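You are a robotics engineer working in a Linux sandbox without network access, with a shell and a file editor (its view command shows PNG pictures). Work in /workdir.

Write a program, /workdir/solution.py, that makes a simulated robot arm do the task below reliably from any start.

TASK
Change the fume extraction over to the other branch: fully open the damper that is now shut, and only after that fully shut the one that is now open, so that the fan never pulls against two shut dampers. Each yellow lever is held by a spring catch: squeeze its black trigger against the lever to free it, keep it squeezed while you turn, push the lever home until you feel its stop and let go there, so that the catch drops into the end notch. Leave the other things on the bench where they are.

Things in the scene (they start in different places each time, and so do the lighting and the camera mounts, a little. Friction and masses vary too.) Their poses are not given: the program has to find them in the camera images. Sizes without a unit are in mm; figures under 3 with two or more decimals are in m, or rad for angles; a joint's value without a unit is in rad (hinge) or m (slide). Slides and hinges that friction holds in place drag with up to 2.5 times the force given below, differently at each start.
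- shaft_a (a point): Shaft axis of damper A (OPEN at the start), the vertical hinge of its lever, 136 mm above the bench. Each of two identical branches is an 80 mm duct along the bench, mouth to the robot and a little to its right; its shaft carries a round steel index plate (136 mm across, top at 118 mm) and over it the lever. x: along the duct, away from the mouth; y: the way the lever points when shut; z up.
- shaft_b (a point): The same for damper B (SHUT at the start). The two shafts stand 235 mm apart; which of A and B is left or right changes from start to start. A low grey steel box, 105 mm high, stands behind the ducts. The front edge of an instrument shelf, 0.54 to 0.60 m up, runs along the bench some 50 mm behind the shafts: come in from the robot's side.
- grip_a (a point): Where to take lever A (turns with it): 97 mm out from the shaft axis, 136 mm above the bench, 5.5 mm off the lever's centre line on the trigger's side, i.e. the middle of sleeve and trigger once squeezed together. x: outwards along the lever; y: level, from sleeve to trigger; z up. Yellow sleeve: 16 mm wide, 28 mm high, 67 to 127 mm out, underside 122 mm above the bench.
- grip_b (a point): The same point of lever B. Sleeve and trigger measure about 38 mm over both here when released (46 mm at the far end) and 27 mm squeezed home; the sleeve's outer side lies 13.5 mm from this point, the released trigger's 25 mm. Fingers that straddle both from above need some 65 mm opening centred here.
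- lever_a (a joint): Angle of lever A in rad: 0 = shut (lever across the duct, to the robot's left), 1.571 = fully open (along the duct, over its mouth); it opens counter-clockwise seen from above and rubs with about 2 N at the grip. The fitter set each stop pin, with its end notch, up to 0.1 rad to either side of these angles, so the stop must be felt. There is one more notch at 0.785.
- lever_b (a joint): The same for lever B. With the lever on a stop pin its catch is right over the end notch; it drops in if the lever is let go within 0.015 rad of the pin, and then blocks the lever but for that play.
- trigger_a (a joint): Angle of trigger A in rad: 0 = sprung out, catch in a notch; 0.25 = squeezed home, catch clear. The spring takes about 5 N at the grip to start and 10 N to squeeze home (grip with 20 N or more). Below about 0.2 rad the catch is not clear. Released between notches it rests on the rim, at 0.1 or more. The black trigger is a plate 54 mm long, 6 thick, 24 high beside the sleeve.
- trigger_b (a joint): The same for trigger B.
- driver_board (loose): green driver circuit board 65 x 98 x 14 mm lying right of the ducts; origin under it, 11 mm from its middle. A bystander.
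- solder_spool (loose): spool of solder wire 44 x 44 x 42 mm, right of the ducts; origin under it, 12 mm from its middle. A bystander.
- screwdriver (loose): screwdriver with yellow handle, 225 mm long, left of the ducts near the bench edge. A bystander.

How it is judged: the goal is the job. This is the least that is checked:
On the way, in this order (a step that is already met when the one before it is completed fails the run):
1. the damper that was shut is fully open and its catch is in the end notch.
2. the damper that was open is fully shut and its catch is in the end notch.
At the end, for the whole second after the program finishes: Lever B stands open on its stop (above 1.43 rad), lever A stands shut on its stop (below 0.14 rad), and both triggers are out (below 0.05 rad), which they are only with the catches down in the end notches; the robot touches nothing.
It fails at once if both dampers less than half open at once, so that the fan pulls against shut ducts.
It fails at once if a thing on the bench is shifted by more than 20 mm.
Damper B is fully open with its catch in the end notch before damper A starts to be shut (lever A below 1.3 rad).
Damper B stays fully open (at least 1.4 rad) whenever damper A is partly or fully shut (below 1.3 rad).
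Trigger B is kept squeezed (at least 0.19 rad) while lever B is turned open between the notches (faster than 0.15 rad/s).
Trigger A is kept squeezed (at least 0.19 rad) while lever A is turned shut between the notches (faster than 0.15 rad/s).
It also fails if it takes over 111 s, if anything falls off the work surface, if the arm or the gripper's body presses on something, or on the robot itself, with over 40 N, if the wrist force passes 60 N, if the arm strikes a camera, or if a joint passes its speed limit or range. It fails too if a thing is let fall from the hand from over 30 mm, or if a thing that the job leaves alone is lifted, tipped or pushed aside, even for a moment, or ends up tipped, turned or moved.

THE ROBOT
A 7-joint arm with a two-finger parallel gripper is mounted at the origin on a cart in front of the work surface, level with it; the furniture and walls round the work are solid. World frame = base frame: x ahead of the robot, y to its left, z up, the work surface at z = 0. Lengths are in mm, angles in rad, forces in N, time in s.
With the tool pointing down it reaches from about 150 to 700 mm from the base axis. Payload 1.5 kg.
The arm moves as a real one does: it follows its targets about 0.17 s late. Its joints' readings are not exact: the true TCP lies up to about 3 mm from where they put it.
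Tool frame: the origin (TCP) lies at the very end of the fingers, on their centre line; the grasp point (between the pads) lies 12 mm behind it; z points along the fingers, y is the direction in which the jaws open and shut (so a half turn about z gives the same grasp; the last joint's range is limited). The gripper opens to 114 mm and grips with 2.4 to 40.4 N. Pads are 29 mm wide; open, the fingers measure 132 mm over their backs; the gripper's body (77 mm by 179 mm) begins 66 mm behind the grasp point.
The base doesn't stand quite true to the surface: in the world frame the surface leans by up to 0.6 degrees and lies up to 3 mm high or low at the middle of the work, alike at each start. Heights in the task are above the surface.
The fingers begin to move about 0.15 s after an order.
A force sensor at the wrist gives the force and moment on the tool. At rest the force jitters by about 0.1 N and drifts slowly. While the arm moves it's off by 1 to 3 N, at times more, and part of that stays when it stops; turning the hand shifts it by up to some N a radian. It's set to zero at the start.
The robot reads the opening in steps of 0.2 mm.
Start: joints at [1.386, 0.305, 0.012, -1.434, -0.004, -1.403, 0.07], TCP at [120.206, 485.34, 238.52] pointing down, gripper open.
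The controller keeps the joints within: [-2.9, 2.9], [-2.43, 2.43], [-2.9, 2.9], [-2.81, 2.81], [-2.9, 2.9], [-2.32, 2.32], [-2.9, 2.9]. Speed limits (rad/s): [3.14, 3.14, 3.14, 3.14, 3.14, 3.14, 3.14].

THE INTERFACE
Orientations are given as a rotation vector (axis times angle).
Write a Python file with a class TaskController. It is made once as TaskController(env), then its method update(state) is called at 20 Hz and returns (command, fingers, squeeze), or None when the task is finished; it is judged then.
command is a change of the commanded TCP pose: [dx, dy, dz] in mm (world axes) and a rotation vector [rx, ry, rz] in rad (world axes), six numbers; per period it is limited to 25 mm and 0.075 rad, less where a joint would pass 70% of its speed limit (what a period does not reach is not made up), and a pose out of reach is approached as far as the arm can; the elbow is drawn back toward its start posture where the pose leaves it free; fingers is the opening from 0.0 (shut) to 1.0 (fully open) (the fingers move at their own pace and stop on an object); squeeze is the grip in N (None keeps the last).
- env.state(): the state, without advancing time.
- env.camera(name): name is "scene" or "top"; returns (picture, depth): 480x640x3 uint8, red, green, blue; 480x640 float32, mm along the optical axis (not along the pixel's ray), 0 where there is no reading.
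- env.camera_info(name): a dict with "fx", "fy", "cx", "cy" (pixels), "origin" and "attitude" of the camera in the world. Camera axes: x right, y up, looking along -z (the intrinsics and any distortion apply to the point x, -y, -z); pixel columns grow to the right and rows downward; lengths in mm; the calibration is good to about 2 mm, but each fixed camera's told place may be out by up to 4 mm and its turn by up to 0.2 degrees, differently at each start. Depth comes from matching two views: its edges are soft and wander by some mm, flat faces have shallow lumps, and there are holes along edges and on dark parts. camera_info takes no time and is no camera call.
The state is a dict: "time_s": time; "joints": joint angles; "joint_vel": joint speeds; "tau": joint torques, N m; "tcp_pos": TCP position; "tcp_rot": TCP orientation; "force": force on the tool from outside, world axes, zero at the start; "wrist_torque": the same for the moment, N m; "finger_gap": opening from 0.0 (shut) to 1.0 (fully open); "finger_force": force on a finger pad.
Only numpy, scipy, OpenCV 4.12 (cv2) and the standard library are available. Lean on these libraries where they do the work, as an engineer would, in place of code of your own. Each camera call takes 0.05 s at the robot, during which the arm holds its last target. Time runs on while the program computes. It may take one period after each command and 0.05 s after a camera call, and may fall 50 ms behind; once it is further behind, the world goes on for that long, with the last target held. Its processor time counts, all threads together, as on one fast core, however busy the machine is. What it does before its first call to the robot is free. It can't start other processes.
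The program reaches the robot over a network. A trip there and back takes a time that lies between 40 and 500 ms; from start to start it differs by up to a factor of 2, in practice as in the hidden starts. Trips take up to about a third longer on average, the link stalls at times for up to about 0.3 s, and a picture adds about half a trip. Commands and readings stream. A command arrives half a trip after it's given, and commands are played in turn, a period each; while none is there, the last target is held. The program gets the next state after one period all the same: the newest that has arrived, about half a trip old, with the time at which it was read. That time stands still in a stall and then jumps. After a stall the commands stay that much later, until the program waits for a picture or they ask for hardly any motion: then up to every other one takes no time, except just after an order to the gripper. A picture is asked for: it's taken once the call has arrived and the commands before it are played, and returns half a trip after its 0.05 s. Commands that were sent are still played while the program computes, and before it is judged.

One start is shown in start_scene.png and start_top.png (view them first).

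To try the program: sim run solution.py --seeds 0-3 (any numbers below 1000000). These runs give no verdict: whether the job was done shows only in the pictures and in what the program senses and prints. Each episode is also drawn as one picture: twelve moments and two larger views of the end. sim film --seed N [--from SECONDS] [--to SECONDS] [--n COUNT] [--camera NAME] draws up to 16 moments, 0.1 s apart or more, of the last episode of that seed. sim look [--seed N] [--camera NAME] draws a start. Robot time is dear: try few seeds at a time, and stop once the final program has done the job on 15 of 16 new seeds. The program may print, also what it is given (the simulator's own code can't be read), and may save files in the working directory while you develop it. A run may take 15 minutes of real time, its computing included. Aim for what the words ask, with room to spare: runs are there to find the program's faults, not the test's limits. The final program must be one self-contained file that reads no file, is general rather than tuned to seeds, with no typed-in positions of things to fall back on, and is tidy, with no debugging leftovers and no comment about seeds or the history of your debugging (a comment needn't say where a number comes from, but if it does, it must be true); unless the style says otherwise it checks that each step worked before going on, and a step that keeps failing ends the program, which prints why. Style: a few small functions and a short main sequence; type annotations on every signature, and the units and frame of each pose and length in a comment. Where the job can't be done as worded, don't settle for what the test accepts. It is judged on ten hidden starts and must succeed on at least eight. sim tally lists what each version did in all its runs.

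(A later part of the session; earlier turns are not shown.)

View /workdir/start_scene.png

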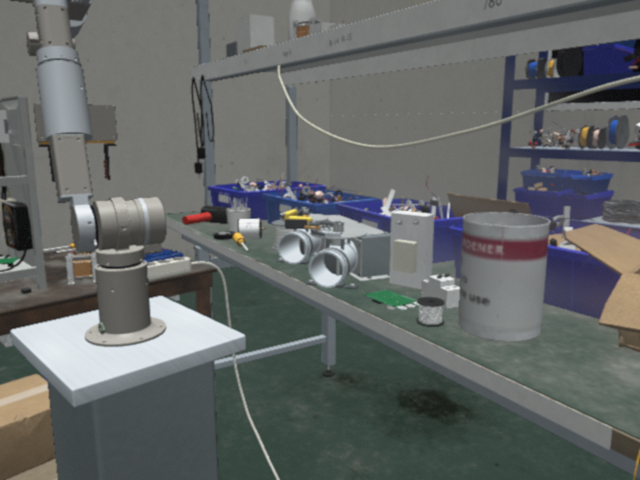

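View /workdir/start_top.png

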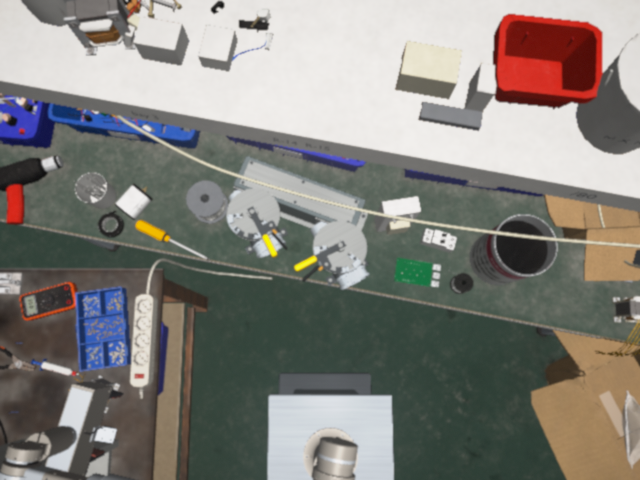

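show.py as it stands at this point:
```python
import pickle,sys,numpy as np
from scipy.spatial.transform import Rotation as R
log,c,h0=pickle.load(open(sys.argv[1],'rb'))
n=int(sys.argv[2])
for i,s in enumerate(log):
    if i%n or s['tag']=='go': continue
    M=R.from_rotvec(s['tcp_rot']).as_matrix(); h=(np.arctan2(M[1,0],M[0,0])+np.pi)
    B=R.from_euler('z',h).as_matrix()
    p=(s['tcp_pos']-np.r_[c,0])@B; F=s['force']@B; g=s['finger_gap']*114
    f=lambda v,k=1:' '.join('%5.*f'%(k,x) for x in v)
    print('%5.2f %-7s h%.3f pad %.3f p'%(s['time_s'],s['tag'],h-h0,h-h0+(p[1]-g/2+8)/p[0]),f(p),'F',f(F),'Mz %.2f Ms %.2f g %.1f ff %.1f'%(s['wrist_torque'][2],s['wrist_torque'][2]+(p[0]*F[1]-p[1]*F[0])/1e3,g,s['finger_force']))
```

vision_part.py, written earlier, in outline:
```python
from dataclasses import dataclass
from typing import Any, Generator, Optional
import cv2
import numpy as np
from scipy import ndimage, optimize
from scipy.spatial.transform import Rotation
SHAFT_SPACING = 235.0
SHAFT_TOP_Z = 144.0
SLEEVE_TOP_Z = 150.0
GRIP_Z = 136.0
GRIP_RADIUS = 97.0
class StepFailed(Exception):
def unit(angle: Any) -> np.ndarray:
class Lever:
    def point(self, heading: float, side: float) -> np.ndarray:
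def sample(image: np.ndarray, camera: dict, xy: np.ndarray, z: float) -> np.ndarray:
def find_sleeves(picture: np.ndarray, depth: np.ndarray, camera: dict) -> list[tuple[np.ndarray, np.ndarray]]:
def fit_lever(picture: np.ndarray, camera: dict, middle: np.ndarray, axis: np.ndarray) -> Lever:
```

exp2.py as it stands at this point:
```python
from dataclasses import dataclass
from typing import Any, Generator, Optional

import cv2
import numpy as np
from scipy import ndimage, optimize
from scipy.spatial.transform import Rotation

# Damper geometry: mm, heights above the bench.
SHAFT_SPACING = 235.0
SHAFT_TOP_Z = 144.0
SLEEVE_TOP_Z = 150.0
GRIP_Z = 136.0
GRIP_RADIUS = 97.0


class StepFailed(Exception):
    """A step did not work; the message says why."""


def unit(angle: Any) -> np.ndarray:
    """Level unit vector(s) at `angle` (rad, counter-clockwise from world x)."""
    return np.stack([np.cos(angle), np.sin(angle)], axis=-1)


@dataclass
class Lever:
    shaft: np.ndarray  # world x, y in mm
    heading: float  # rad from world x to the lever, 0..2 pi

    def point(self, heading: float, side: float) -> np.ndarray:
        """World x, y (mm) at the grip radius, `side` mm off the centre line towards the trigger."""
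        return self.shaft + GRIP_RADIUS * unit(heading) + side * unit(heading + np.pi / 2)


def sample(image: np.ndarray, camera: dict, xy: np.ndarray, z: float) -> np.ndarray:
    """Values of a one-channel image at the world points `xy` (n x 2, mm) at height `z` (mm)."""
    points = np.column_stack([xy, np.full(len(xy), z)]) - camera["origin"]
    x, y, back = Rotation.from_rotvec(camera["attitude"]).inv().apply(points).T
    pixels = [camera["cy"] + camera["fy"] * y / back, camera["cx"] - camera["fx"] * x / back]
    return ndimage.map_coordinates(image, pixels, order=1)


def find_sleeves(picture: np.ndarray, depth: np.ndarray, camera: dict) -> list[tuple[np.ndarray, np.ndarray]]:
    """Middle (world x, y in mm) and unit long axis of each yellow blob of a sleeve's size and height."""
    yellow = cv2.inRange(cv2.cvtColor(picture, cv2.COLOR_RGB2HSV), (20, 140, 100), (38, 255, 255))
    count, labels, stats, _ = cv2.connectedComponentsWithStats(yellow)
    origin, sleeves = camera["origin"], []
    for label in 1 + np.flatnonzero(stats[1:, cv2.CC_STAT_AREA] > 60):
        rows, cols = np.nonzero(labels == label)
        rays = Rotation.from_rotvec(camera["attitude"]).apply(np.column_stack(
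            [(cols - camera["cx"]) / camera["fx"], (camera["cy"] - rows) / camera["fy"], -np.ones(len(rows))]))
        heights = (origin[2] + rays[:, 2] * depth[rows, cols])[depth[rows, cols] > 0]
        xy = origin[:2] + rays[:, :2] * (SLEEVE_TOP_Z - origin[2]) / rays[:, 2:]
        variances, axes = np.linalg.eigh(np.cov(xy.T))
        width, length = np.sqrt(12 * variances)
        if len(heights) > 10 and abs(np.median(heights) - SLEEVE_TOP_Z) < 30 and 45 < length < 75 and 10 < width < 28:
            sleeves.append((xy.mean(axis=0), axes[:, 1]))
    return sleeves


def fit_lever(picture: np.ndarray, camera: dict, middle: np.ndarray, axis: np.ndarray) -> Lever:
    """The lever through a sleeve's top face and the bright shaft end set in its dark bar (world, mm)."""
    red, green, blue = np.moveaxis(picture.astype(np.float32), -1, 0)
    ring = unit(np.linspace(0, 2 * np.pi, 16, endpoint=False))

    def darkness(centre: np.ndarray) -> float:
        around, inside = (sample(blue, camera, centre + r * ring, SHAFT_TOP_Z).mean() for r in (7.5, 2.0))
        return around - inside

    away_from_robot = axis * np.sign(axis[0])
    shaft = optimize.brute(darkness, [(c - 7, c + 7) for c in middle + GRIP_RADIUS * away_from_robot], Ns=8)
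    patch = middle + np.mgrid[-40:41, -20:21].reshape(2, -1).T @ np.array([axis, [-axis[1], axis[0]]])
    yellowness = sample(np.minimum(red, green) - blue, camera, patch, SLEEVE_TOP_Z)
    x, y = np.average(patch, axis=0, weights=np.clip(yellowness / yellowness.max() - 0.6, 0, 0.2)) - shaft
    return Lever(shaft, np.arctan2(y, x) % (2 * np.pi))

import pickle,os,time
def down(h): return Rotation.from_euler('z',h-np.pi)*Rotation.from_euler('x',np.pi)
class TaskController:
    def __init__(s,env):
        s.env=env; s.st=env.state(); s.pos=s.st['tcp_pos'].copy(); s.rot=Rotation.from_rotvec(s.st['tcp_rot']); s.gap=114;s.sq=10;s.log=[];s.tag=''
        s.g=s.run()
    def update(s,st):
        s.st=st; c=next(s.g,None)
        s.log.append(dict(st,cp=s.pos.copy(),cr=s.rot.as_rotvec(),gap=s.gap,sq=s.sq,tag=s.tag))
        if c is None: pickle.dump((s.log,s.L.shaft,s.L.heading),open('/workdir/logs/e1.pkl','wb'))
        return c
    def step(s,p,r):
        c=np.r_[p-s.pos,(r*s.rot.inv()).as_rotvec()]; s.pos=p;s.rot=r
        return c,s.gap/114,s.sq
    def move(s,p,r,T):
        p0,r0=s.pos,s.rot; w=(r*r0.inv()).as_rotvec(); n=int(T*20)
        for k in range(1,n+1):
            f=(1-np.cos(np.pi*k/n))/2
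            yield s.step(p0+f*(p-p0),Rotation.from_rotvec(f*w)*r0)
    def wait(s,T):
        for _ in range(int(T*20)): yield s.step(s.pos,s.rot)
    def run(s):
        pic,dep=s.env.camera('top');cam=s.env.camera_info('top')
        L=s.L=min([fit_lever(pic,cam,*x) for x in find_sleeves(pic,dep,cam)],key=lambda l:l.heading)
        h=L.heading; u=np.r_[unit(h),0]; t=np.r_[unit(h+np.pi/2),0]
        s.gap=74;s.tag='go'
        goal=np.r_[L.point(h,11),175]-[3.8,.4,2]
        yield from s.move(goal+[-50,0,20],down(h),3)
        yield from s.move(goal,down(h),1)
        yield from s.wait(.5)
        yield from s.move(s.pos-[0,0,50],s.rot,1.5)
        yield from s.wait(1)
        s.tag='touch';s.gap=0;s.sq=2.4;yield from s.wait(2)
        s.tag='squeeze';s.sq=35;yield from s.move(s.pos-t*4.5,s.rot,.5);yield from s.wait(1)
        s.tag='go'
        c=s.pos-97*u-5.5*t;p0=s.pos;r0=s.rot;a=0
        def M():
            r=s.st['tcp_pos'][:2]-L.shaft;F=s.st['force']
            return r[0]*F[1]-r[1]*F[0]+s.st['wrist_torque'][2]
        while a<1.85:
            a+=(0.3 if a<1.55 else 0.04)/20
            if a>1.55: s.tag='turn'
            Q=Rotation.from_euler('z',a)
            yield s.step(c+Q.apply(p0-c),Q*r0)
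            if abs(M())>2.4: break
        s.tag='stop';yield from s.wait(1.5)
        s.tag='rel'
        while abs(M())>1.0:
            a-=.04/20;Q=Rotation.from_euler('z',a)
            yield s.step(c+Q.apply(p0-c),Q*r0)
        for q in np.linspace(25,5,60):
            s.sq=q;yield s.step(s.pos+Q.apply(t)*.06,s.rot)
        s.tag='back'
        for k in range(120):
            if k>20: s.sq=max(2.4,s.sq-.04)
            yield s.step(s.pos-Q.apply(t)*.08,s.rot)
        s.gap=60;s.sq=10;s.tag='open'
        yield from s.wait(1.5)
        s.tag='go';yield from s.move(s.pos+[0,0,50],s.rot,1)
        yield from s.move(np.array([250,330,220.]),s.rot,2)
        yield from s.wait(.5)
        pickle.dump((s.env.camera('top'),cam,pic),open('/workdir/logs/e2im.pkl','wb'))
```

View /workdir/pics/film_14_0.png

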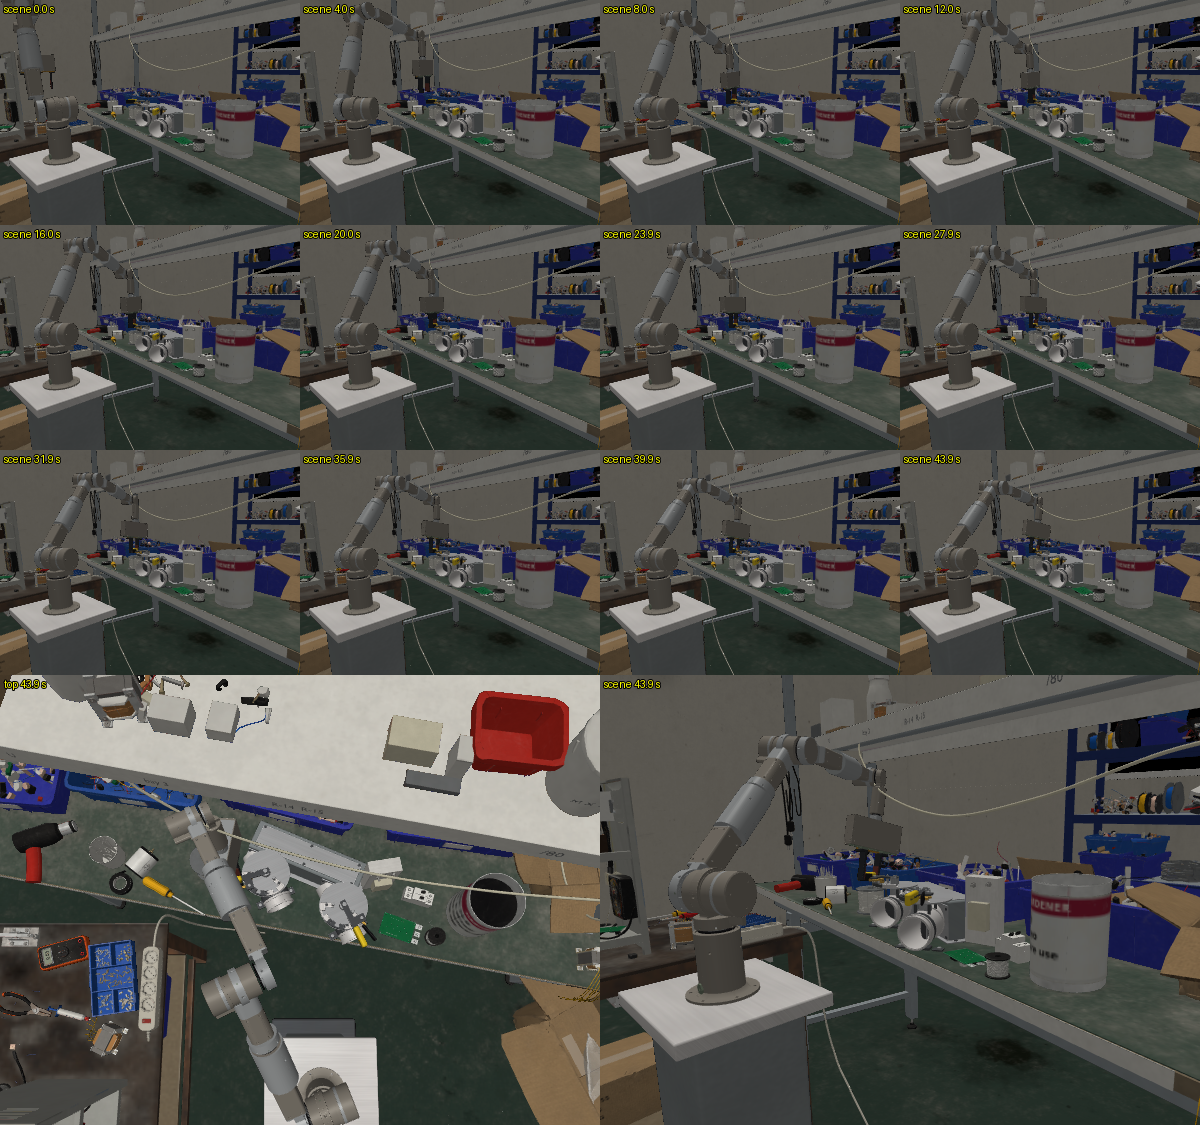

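```bash
cd /workdir; python3 - <<'E'
s=open('exp2.py').read()
s=s.replace("r=s.st['tcp_pos'][:2]-L.shaft;","r=(s.st['tcp_pos'][:2]-L.shaft)/1000;").replace("while abs(M())>1.0:","while -M()>1.0 and a>1.55:")
s=s.replace("c=next(s.g,None)","c=next(s.g,None) if np.linalg.norm(st['force'])<30 else None")
open('exp2.py','w').write(s)
E
rm logs/e1.pkl a.png; sim run exp2.py --seeds 0;python3 show.py logs/e1.pkl 5; python3 - <<'E'
import pickle,cv2,numpy as np
from vision_part import *
(p,d),cam,p0=pickle.load(open('logs/e2im.pkl','rb'))
print([fit_lever(p,cam,*x) for x in find_sleeves(p,d,cam)])
cv2.imwrite('a.png',cv2.resize(p[160:310,190:400,::-1],None,fx=5,fy=5,interpolation=cv2.INTER_CUBIC))
E
```

View /workdir/a.png

```text
seed 0: ran (42.54 s)
  peaks (forces smoothed over 0.04 s; joint_speed as a share of its limit): {'wrist_N': 12.3, 'joint_speed': 0.5}
seed 0 drawn, picture: /workdir/pics/film_15_0.png
1 run
 7.47 touch   h-0.004 pad -0.183 p  96.9  11.6 123.3 F  -1.5   0.6   0.0 Mz -0.02 Ms 0.05 g 74.0 ff 0.0
 7.71 touch   h-0.004 pad -0.183 p  97.0  11.7 123.0 F  -1.3   0.5  -0.0 Mz -0.01 Ms 0.05 g 74.0 ff 0.0
 7.97 touch   h-0.004 pad -0.185 p  96.9  11.5 124.6 F  -1.4   0.5  -0.1 Mz -0.02 Ms 0.05 g 74.0 ff 0.0
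 8.22 touch   h-0.004 pad -0.104 p  96.9  11.4 125.0 F  -1.5   0.5   0.0 Mz -0.01 Ms 0.05 g 58.2 ff 0.0
 8.47 touch   h0.002 pad 0.021 p  97.2  14.2 124.8 F  -1.0   4.3   1.2 Mz 0.03 Ms 0.46 g 40.5 ff 2.3
 8.72 touch   h-0.002 pad 0.016 p  97.4  12.9 124.9 F  -0.8   5.1   1.6 Mz 0.02 Ms 0.53 g 38.2 ff 2.3
 8.97 touch   h-0.003 pad 0.007 p  97.6  12.0 124.9 F  -0.4   5.6   1.6 Mz 0.02 Ms 0.56 g 38.0 ff 2.3
 9.22 touch   h-0.003 pad 0.004 p  97.6  11.8 124.9 F  -0.4   5.5   1.5 Mz 0.02 Ms 0.57 g 38.3 ff 2.3
 9.47 squeeze h-0.003 pad 0.004 p  97.6  11.9 124.9 F  -0.4   5.4   1.4 Mz 0.02 Ms 0.56 g 38.3 ff 2.3
 9.72 squeeze h-0.003 pad 0.004 p  97.6  11.8 124.9 F  -0.3   5.5   1.4 Mz 0.02 Ms 0.56 g 38.3 ff 2.3
 9.97 squeeze h-0.002 pad 0.011 p  97.4   6.6 124.9 F  -0.5  -1.9  -2.6 Mz -0.00 Ms -0.18 g 26.6 ff 35.0
10.21 squeeze h-0.000 pad 0.014 p  97.4   6.7 125.0 F  -0.9  -5.1  -5.4 Mz 0.09 Ms -0.40 g 26.6 ff 34.9
10.47 squeeze h-0.001 pad 0.014 p  97.4   6.8 125.0 F  -1.0  -3.3  -7.3 Mz 0.15 Ms -0.17 g 26.6 ff 34.7
10.72 squeeze h-0.001 pad 0.015 p  97.4   6.9 125.1 F  -0.9  -1.6  -6.9 Mz 0.23 Ms 0.09 g 26.6 ff 34.7
16.22 turn    h1.399 pad 1.389 p 100.2   4.2 124.8 F  -0.8  -3.3  -2.6 Mz -0.14 Ms -0.46 g 26.6 ff 34.8
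16.47 turn    h1.473 pad 1.460 p 100.3   4.0 124.8 F  -3.1  -3.2  -3.9 Mz -0.17 Ms -0.48 g 26.6 ff 34.8
16.72 turn    h1.541 pad 1.525 p 100.3   3.6 124.8 F  -5.6  -2.9  -8.3 Mz -0.23 Ms -0.49 g 26.6 ff 34.8
16.97 turn    h1.565 pad 1.547 p 100.3   3.5 124.8 F  -4.8  -2.1  -8.0 Mz -0.26 Ms -0.45 g 26.6 ff 34.9
17.21 turn    h1.576 pad 1.558 p 100.3   3.6 124.8 F  -5.0  -2.4  -7.9 Mz -0.22 Ms -0.45 g 26.6 ff 34.8
17.46 turn    h1.586 pad 1.568 p 100.3   3.5 124.8 F  -4.8  -2.5  -7.9 Mz -0.23 Ms -0.46 g 26.6 ff 34.8
17.72 turn    h1.596 pad 1.578 p 100.3   3.5 124.8 F  -4.6  -2.9  -8.0 Mz -0.23 Ms -0.50 g 26.6 ff 34.8
17.97 turn    h1.606 pad 1.587 p 100.3   3.5 124.8 F  -4.8  -2.5  -7.7 Mz -0.23 Ms -0.47 g 26.6 ff 34.8
18.22 turn    h1.616 pad 1.597 p 100.3   3.4 124.8 F  -4.8  -2.3  -7.7 Mz -0.24 Ms -0.45 g 26.6 ff 34.8
18.47 turn    h1.624 pad 1.604 p 100.3   3.3 124.8 F  -4.8  -2.5  -7.8 Mz -0.29 Ms -0.53 g 26.6 ff 34.8
18.71 turn    h1.631 pad 1.609 p 100.3   3.2 124.7 F  -4.7  -3.2  -7.3 Mz -0.38 Ms -0.68 g 26.8 ff 34.8
18.97 turn    h1.638 pad 1.614 p 100.3   3.0 124.7 F  -4.3  -3.7  -7.3 Mz -0.47 Ms -0.84 g 26.8 ff 34.9
19.22 turn    h1.645 pad 1.620 p 100.3   2.9 124.7 F  -4.2  -4.1  -7.0 Mz -0.57 Ms -0.97 g 26.8 ff 34.9
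19.47 turn    h1.653 pad 1.625 p 100.3   2.7 124.7 F  -3.8  -4.6  -7.0 Mz -0.65 Ms -1.10 g 26.8 ff 34.9
19.71 turn    h1.659 pad 1.631 p 100.3   2.5 124.7 F  -3.7  -5.1  -6.5 Mz -0.74 Ms -1.24 g 26.8 ff 35.0
19.97 turn    h1.667 pad 1.636 p 100.3   2.3 124.7 F  -3.6  -5.3  -6.3 Mz -0.84 Ms -1.36 g 26.8 ff 35.1
20.21 turn    h1.674 pad 1.641 p 100.2   2.1 124.7 F  -3.5  -6.0  -6.3 Mz -0.91 Ms -1.51 g 26.8 ff 35.1
20.45 turn    h1.681 pad 1.646 p 100.2   1.9 124.6 F  -3.3  -6.4  -6.1 Mz -1.00 Ms -1.63 g 26.8 ff 35.2
20.72 turn    h1.689 pad 1.651 p 100.2   1.7 124.6 F  -3.0  -6.8  -6.0 Mz -1.10 Ms -1.78 g 27.0 ff 35.3
20.97 turn    h1.696 pad 1.656 p 100.2   1.5 124.6 F  -2.8  -7.1  -5.9 Mz -1.19 Ms -1.90 g 27.0 ff 35.4
21.22 turn    h1.703 pad 1.661 p 100.2   1.3 124.6 F  -2.7  -7.3  -5.4 Mz -1.29 Ms -2.02 g 27.0 ff 35.6
21.46 turn    h1.710 pad 1.666 p 100.2   1.0 124.6 F  -2.4  -8.1  -5.5 Mz -1.39 Ms -2.20 g 27.0 ff 35.7
21.72 turn    h1.718 pad 1.670 p 100.2   0.8 124.6 F  -2.3  -8.1  -5.3 Mz -1.49 Ms -2.30 g 27.0 ff 35.9
21.97 stop    h1.725 pad 1.674 p 100.2   0.5 124.6 F  -2.1  -8.3  -5.2 Mz -1.60 Ms -2.43 g 27.1 ff 36.1
22.22 stop    h1.732 pad 1.679 p 100.2   0.2 124.6 F  -2.1  -8.5  -5.2 Mz -1.70 Ms -2.55 g 27.1 ff 36.3
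22.46 stop    h1.735 pad 1.681 p 100.2   0.2 124.5 F  -2.2  -9.2  -5.3 Mz -1.71 Ms -2.64 g 27.1 ff 36.4
22.72 stop    h1.737 pad 1.683 p 100.2   0.1 124.5 F  -2.3  -9.6  -5.0 Mz -1.72 Ms -2.68 g 27.1 ff 36.4
22.97 stop    h1.739 pad 1.685 p 100.2   0.1 124.5 F  -2.5 -10.0  -5.2 Mz -1.72 Ms -2.73 g 27.1 ff 36.4
23.22 stop    h1.739 pad 1.685 p 100.2   0.2 124.5 F  -2.7 -10.3  -5.1 Mz -1.71 Ms -2.74 g 27.1 ff 36.4
23.47 rel     h1.739 pad 1.685 p 100.2   0.2 124.5 F  -2.5 -10.1  -5.1 Mz -1.71 Ms -2.73 g 27.1 ff 36.4
23.72 rel     h1.739 pad 1.685 p 100.2   0.2 124.5 F  -2.6 -10.3  -5.0 Mz -1.71 Ms -2.74 g 27.1 ff 36.4
23.97 rel     h1.739 pad 1.685 p 100.2   0.2 124.5 F  -2.7 -10.1  -5.2 Mz -1.71 Ms -2.72 g 27.1 ff 36.4
24.22 rel     h1.738 pad 1.685 p 100.2   0.2 124.6 F  -2.7  -9.4  -5.9 Mz -1.67 Ms -2.62 g 27.1 ff 36.3
24.47 rel     h1.734 pad 1.686 p 100.2   0.7 124.6 F  -2.2  -8.5  -7.2 Mz -1.48 Ms -2.33 g 27.0 ff 35.9
24.71 rel     h1.730 pad 1.686 p 100.2   1.1 124.6 F  -1.9  -7.7  -8.3 Mz -1.29 Ms -2.06 g 27.0 ff 35.6
24.97 rel     h1.726 pad 1.686 p 100.3   1.5 124.7 F  -1.8  -7.0  -9.3 Mz -1.07 Ms -1.77 g 27.0 ff 35.3
25.22 rel     h1.719 pad 1.682 p 100.3   1.7 124.7 F  -1.6  -6.4  -9.7 Mz -0.96 Ms -1.59 g 26.8 ff 35.2
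25.46 rel     h1.712 pad 1.678 p 100.3   2.0 124.7 F  -1.3  -6.4  -8.7 Mz -0.87 Ms -1.51 g 26.8 ff 35.1
25.72 rel     h1.705 pad 1.673 p 100.3   2.2 124.7 F  -1.3  -6.1  -7.5 Mz -0.76 Ms -1.37 g 26.8 ff 35.0
25.97 rel     h1.698 pad 1.668 p 100.3   2.4 124.6 F  -1.2  -5.5  -6.0 Mz -0.66 Ms -1.21 g 26.8 ff 34.9
26.22 rel     h1.691 pad 1.663 p 100.3   2.6 124.6 F  -1.1  -5.2  -5.2 Mz -0.57 Ms -1.08 g 26.8 ff 34.9
26.47 rel     h1.683 pad 1.658 p 100.3   2.8 124.6 F  -1.2  -4.5  -3.9 Mz -0.47 Ms -0.92 g 26.6 ff 34.8
26.72 rel     h1.676 pad 1.653 p 100.3   3.0 124.6 F  -1.0  -4.3  -3.0 Mz -0.37 Ms -0.79 g 26.6 ff 34.8
26.92 rel     h1.672 pad 1.649 p 100.3   3.1 124.6 F  -1.3  -4.3  -3.4 Mz -0.27 Ms -0.69 g 26.8 ff 24.2
27.21 rel     h1.671 pad 1.648 p 100.3   3.1 124.6 F  -0.9  -4.5  -3.4 Mz -0.23 Ms -0.69 g 27.0 ff 22.5
27.47 rel     h1.671 pad 1.648 p 100.3   3.1 124.6 F  -1.1  -4.5  -3.3 Mz -0.23 Ms -0.67 g 27.0 ff 21.5
27.71 rel     h1.672 pad 1.648 p 100.3   3.1 124.6 F  -1.0  -4.6  -3.2 Mz -0.22 Ms -0.68 g 27.0 ff 19.8
27.97 rel     h1.672 pad 1.648 p 100.3   3.1 124.6 F  -1.0  -4.5  -3.5 Mz -0.22 Ms -0.67 g 27.0 ff 18.1
28.22 rel     h1.672 pad 1.648 p 100.3   3.1 124.6 F  -1.1  -4.7  -3.3 Mz -0.22 Ms -0.68 g 27.0 ff 16.4
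28.47 rel     h1.671 pad 1.647 p 100.3   3.3 124.6 F  -1.3  -4.5  -3.3 Mz -0.24 Ms -0.69 g 27.3 ff 14.8
28.72 rel     h1.671 pad 1.647 p 100.3   3.4 124.6 F  -1.4  -4.9  -3.2 Mz -0.23 Ms -0.71 g 27.5 ff 13.1
28.97 rel     h1.671 pad 1.647 p 100.3   3.4 124.6 F  -1.6  -5.2  -3.1 Mz -0.21 Ms -0.72 g 27.7 ff 11.5
29.21 rel     h1.671 pad 1.648 p 100.4   3.6 124.6 F  -1.7  -5.1  -3.3 Mz -0.21 Ms -0.72 g 28.0 ff 9.7
29.47 back    h1.671 pad 1.645 p 100.3   5.2 124.7 F  -1.6  -4.3  -3.5 Mz -0.19 Ms -0.62 g 31.6 ff 7.8
29.71 back    h1.671 pad 1.645 p 100.3   5.4 124.7 F  -1.8  -4.7  -3.5 Mz -0.18 Ms -0.64 g 32.1 ff 6.3
29.97 back    h1.672 pad 1.644 p 100.3   5.4 124.7 F  -2.0  -5.0  -3.3 Mz -0.14 Ms -0.64 g 32.4 ff 5.0
30.15 back    h1.672 pad 1.644 p 100.3   5.4 124.7 F  -1.7  -4.9  -3.3 Mz -0.13 Ms -0.62 g 32.6 ff 5.0
30.47 back    h1.673 pad 1.644 p 100.3   5.4 124.7 F  -1.9  -4.8  -3.4 Mz -0.15 Ms -0.62 g 32.6 ff 4.9
30.70 back    h1.673 pad 1.644 p 100.2   5.3 124.7 F  -1.7  -4.8  -3.4 Mz -0.14 Ms -0.62 g 32.6 ff 5.0
30.97 back    h1.673 pad 1.643 p 100.2   5.4 124.7 F  -1.8  -4.7  -3.4 Mz -0.14 Ms -0.60 g 32.6 ff 4.8
31.20 back    h1.672 pad 1.643 p 100.2   5.4 124.7 F  -1.7  -4.6  -3.3 Mz -0.13 Ms -0.58 g 32.6 ff 4.6
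31.47 back    h1.672 pad 1.643 p 100.3   5.4 124.7 F  -1.6  -4.7  -3.2 Mz -0.12 Ms -0.58 g 32.6 ff 4.4
31.72 back    h1.671 pad 1.642 p 100.2   5.5 124.7 F  -1.8  -4.6  -3.3 Mz -0.11 Ms -0.56 g 32.7 ff 4.2
31.96 back    h1.671 pad 1.642 p 100.2   5.5 124.7 F  -1.7  -4.4  -2.7 Mz -0.11 Ms -0.55 g 32.7 ff 4.1
32.22 back    h1.670 pad 1.641 p 100.2   5.6 124.7 F  -1.5  -4.2  -2.3 Mz -0.10 Ms -0.52 g 32.9 ff 3.9
32.47 back    h1.669 pad 1.639 p 100.2   5.6 124.7 F   0.5  -4.0  -2.3 Mz -0.07 Ms -0.48 g 33.1 ff 3.6
32.72 back    h1.668 pad 1.639 p 100.1   5.6 124.7 F   2.2  -3.9  -2.2 Mz -0.05 Ms -0.45 g 33.1 ff 3.4
32.96 back    h1.668 pad 1.637 p 100.1   5.5 124.8 F   2.4  -3.6  -2.4 Mz -0.04 Ms -0.41 g 33.2 ff 3.2
33.22 back    h1.668 pad 1.636 p 100.1   5.4 124.8 F   2.8  -3.4  -2.0 Mz -0.03 Ms -0.38 g 33.2 ff 3.0
33.47 back    h1.674 pad 1.612 p  99.4   6.3 125.1 F   1.9  -2.5  -2.0 Mz -0.01 Ms -0.26 g 40.9 ff 3.1
33.72 back    h1.669 pad 1.613 p  99.2   6.9 125.2 F   2.0   0.1  -2.1 Mz 0.03 Ms 0.03 g 40.9 ff 2.6
33.97 back    h1.664 pad 1.611 p  99.1   7.2 125.3 F   2.5   1.4  -2.4 Mz 0.02 Ms 0.15 g 40.9 ff 2.3
34.22 back    h1.667 pad 1.610 p  98.8   6.7 125.5 F   2.6   2.3  -2.4 Mz -0.00 Ms 0.20 g 40.7 ff 2.2
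34.47 back    h1.666 pad 1.600 p  98.3   5.9 125.9 F   2.4   4.4  -1.6 Mz -0.02 Ms 0.40 g 40.5 ff 2.1
34.72 back    h1.660 pad 1.597 p  98.3   5.3 125.9 F   2.6   5.0  -0.4 Mz -0.03 Ms 0.45 g 39.0 ff 2.1
34.97 back    h1.661 pad 1.596 p  98.4   4.9 125.9 F   2.5   5.2  -0.6 Mz -0.01 Ms 0.49 g 38.7 ff 2.1
35.22 back    h1.665 pad 1.593 p  98.5   4.2 125.9 F   2.8   5.2  -0.7 Mz -0.01 Ms 0.48 g 38.5 ff 2.1
35.47 open    h1.668 pad 1.589 p  98.6   3.6 125.9 F   3.0   5.4  -0.5 Mz -0.01 Ms 0.51 g 38.7 ff 2.2
35.72 open    h1.668 pad 1.580 p  98.6   3.1 125.9 F   2.7   5.3  -0.7 Mz -0.01 Ms 0.51 g 39.5 ff 2.2
35.97 open    h1.659 pad 1.593 p  98.0   0.7 125.9 F   3.5   4.0   1.3 Mz -0.13 Ms 0.27 g 30.2 ff 4.0
36.22 open    h1.665 pad 1.431 p  95.7  -2.7 125.6 F   0.7   2.0   0.1 Mz -0.04 Ms 0.15 g 55.3 ff 0.5
36.47 open    h1.678 pad 1.373 p  94.5  -6.8 125.4 F  -0.0   1.7   0.5 Mz 0.01 Ms 0.16 g 60.1 ff 0.5
36.71 open    h1.675 pad 1.375 p  94.5  -6.4 125.4 F  -0.2   0.5  -0.1 Mz 0.00 Ms 0.05 g 60.1 ff 0.1
[Lever(shaft=array([607.47988971, 153.55927757]), heading=np.float64(3.629538542628536)), Lever(shaft=array([513.4077812 , -61.84079253]), heading=np.float64(3.567078818885952))]
```

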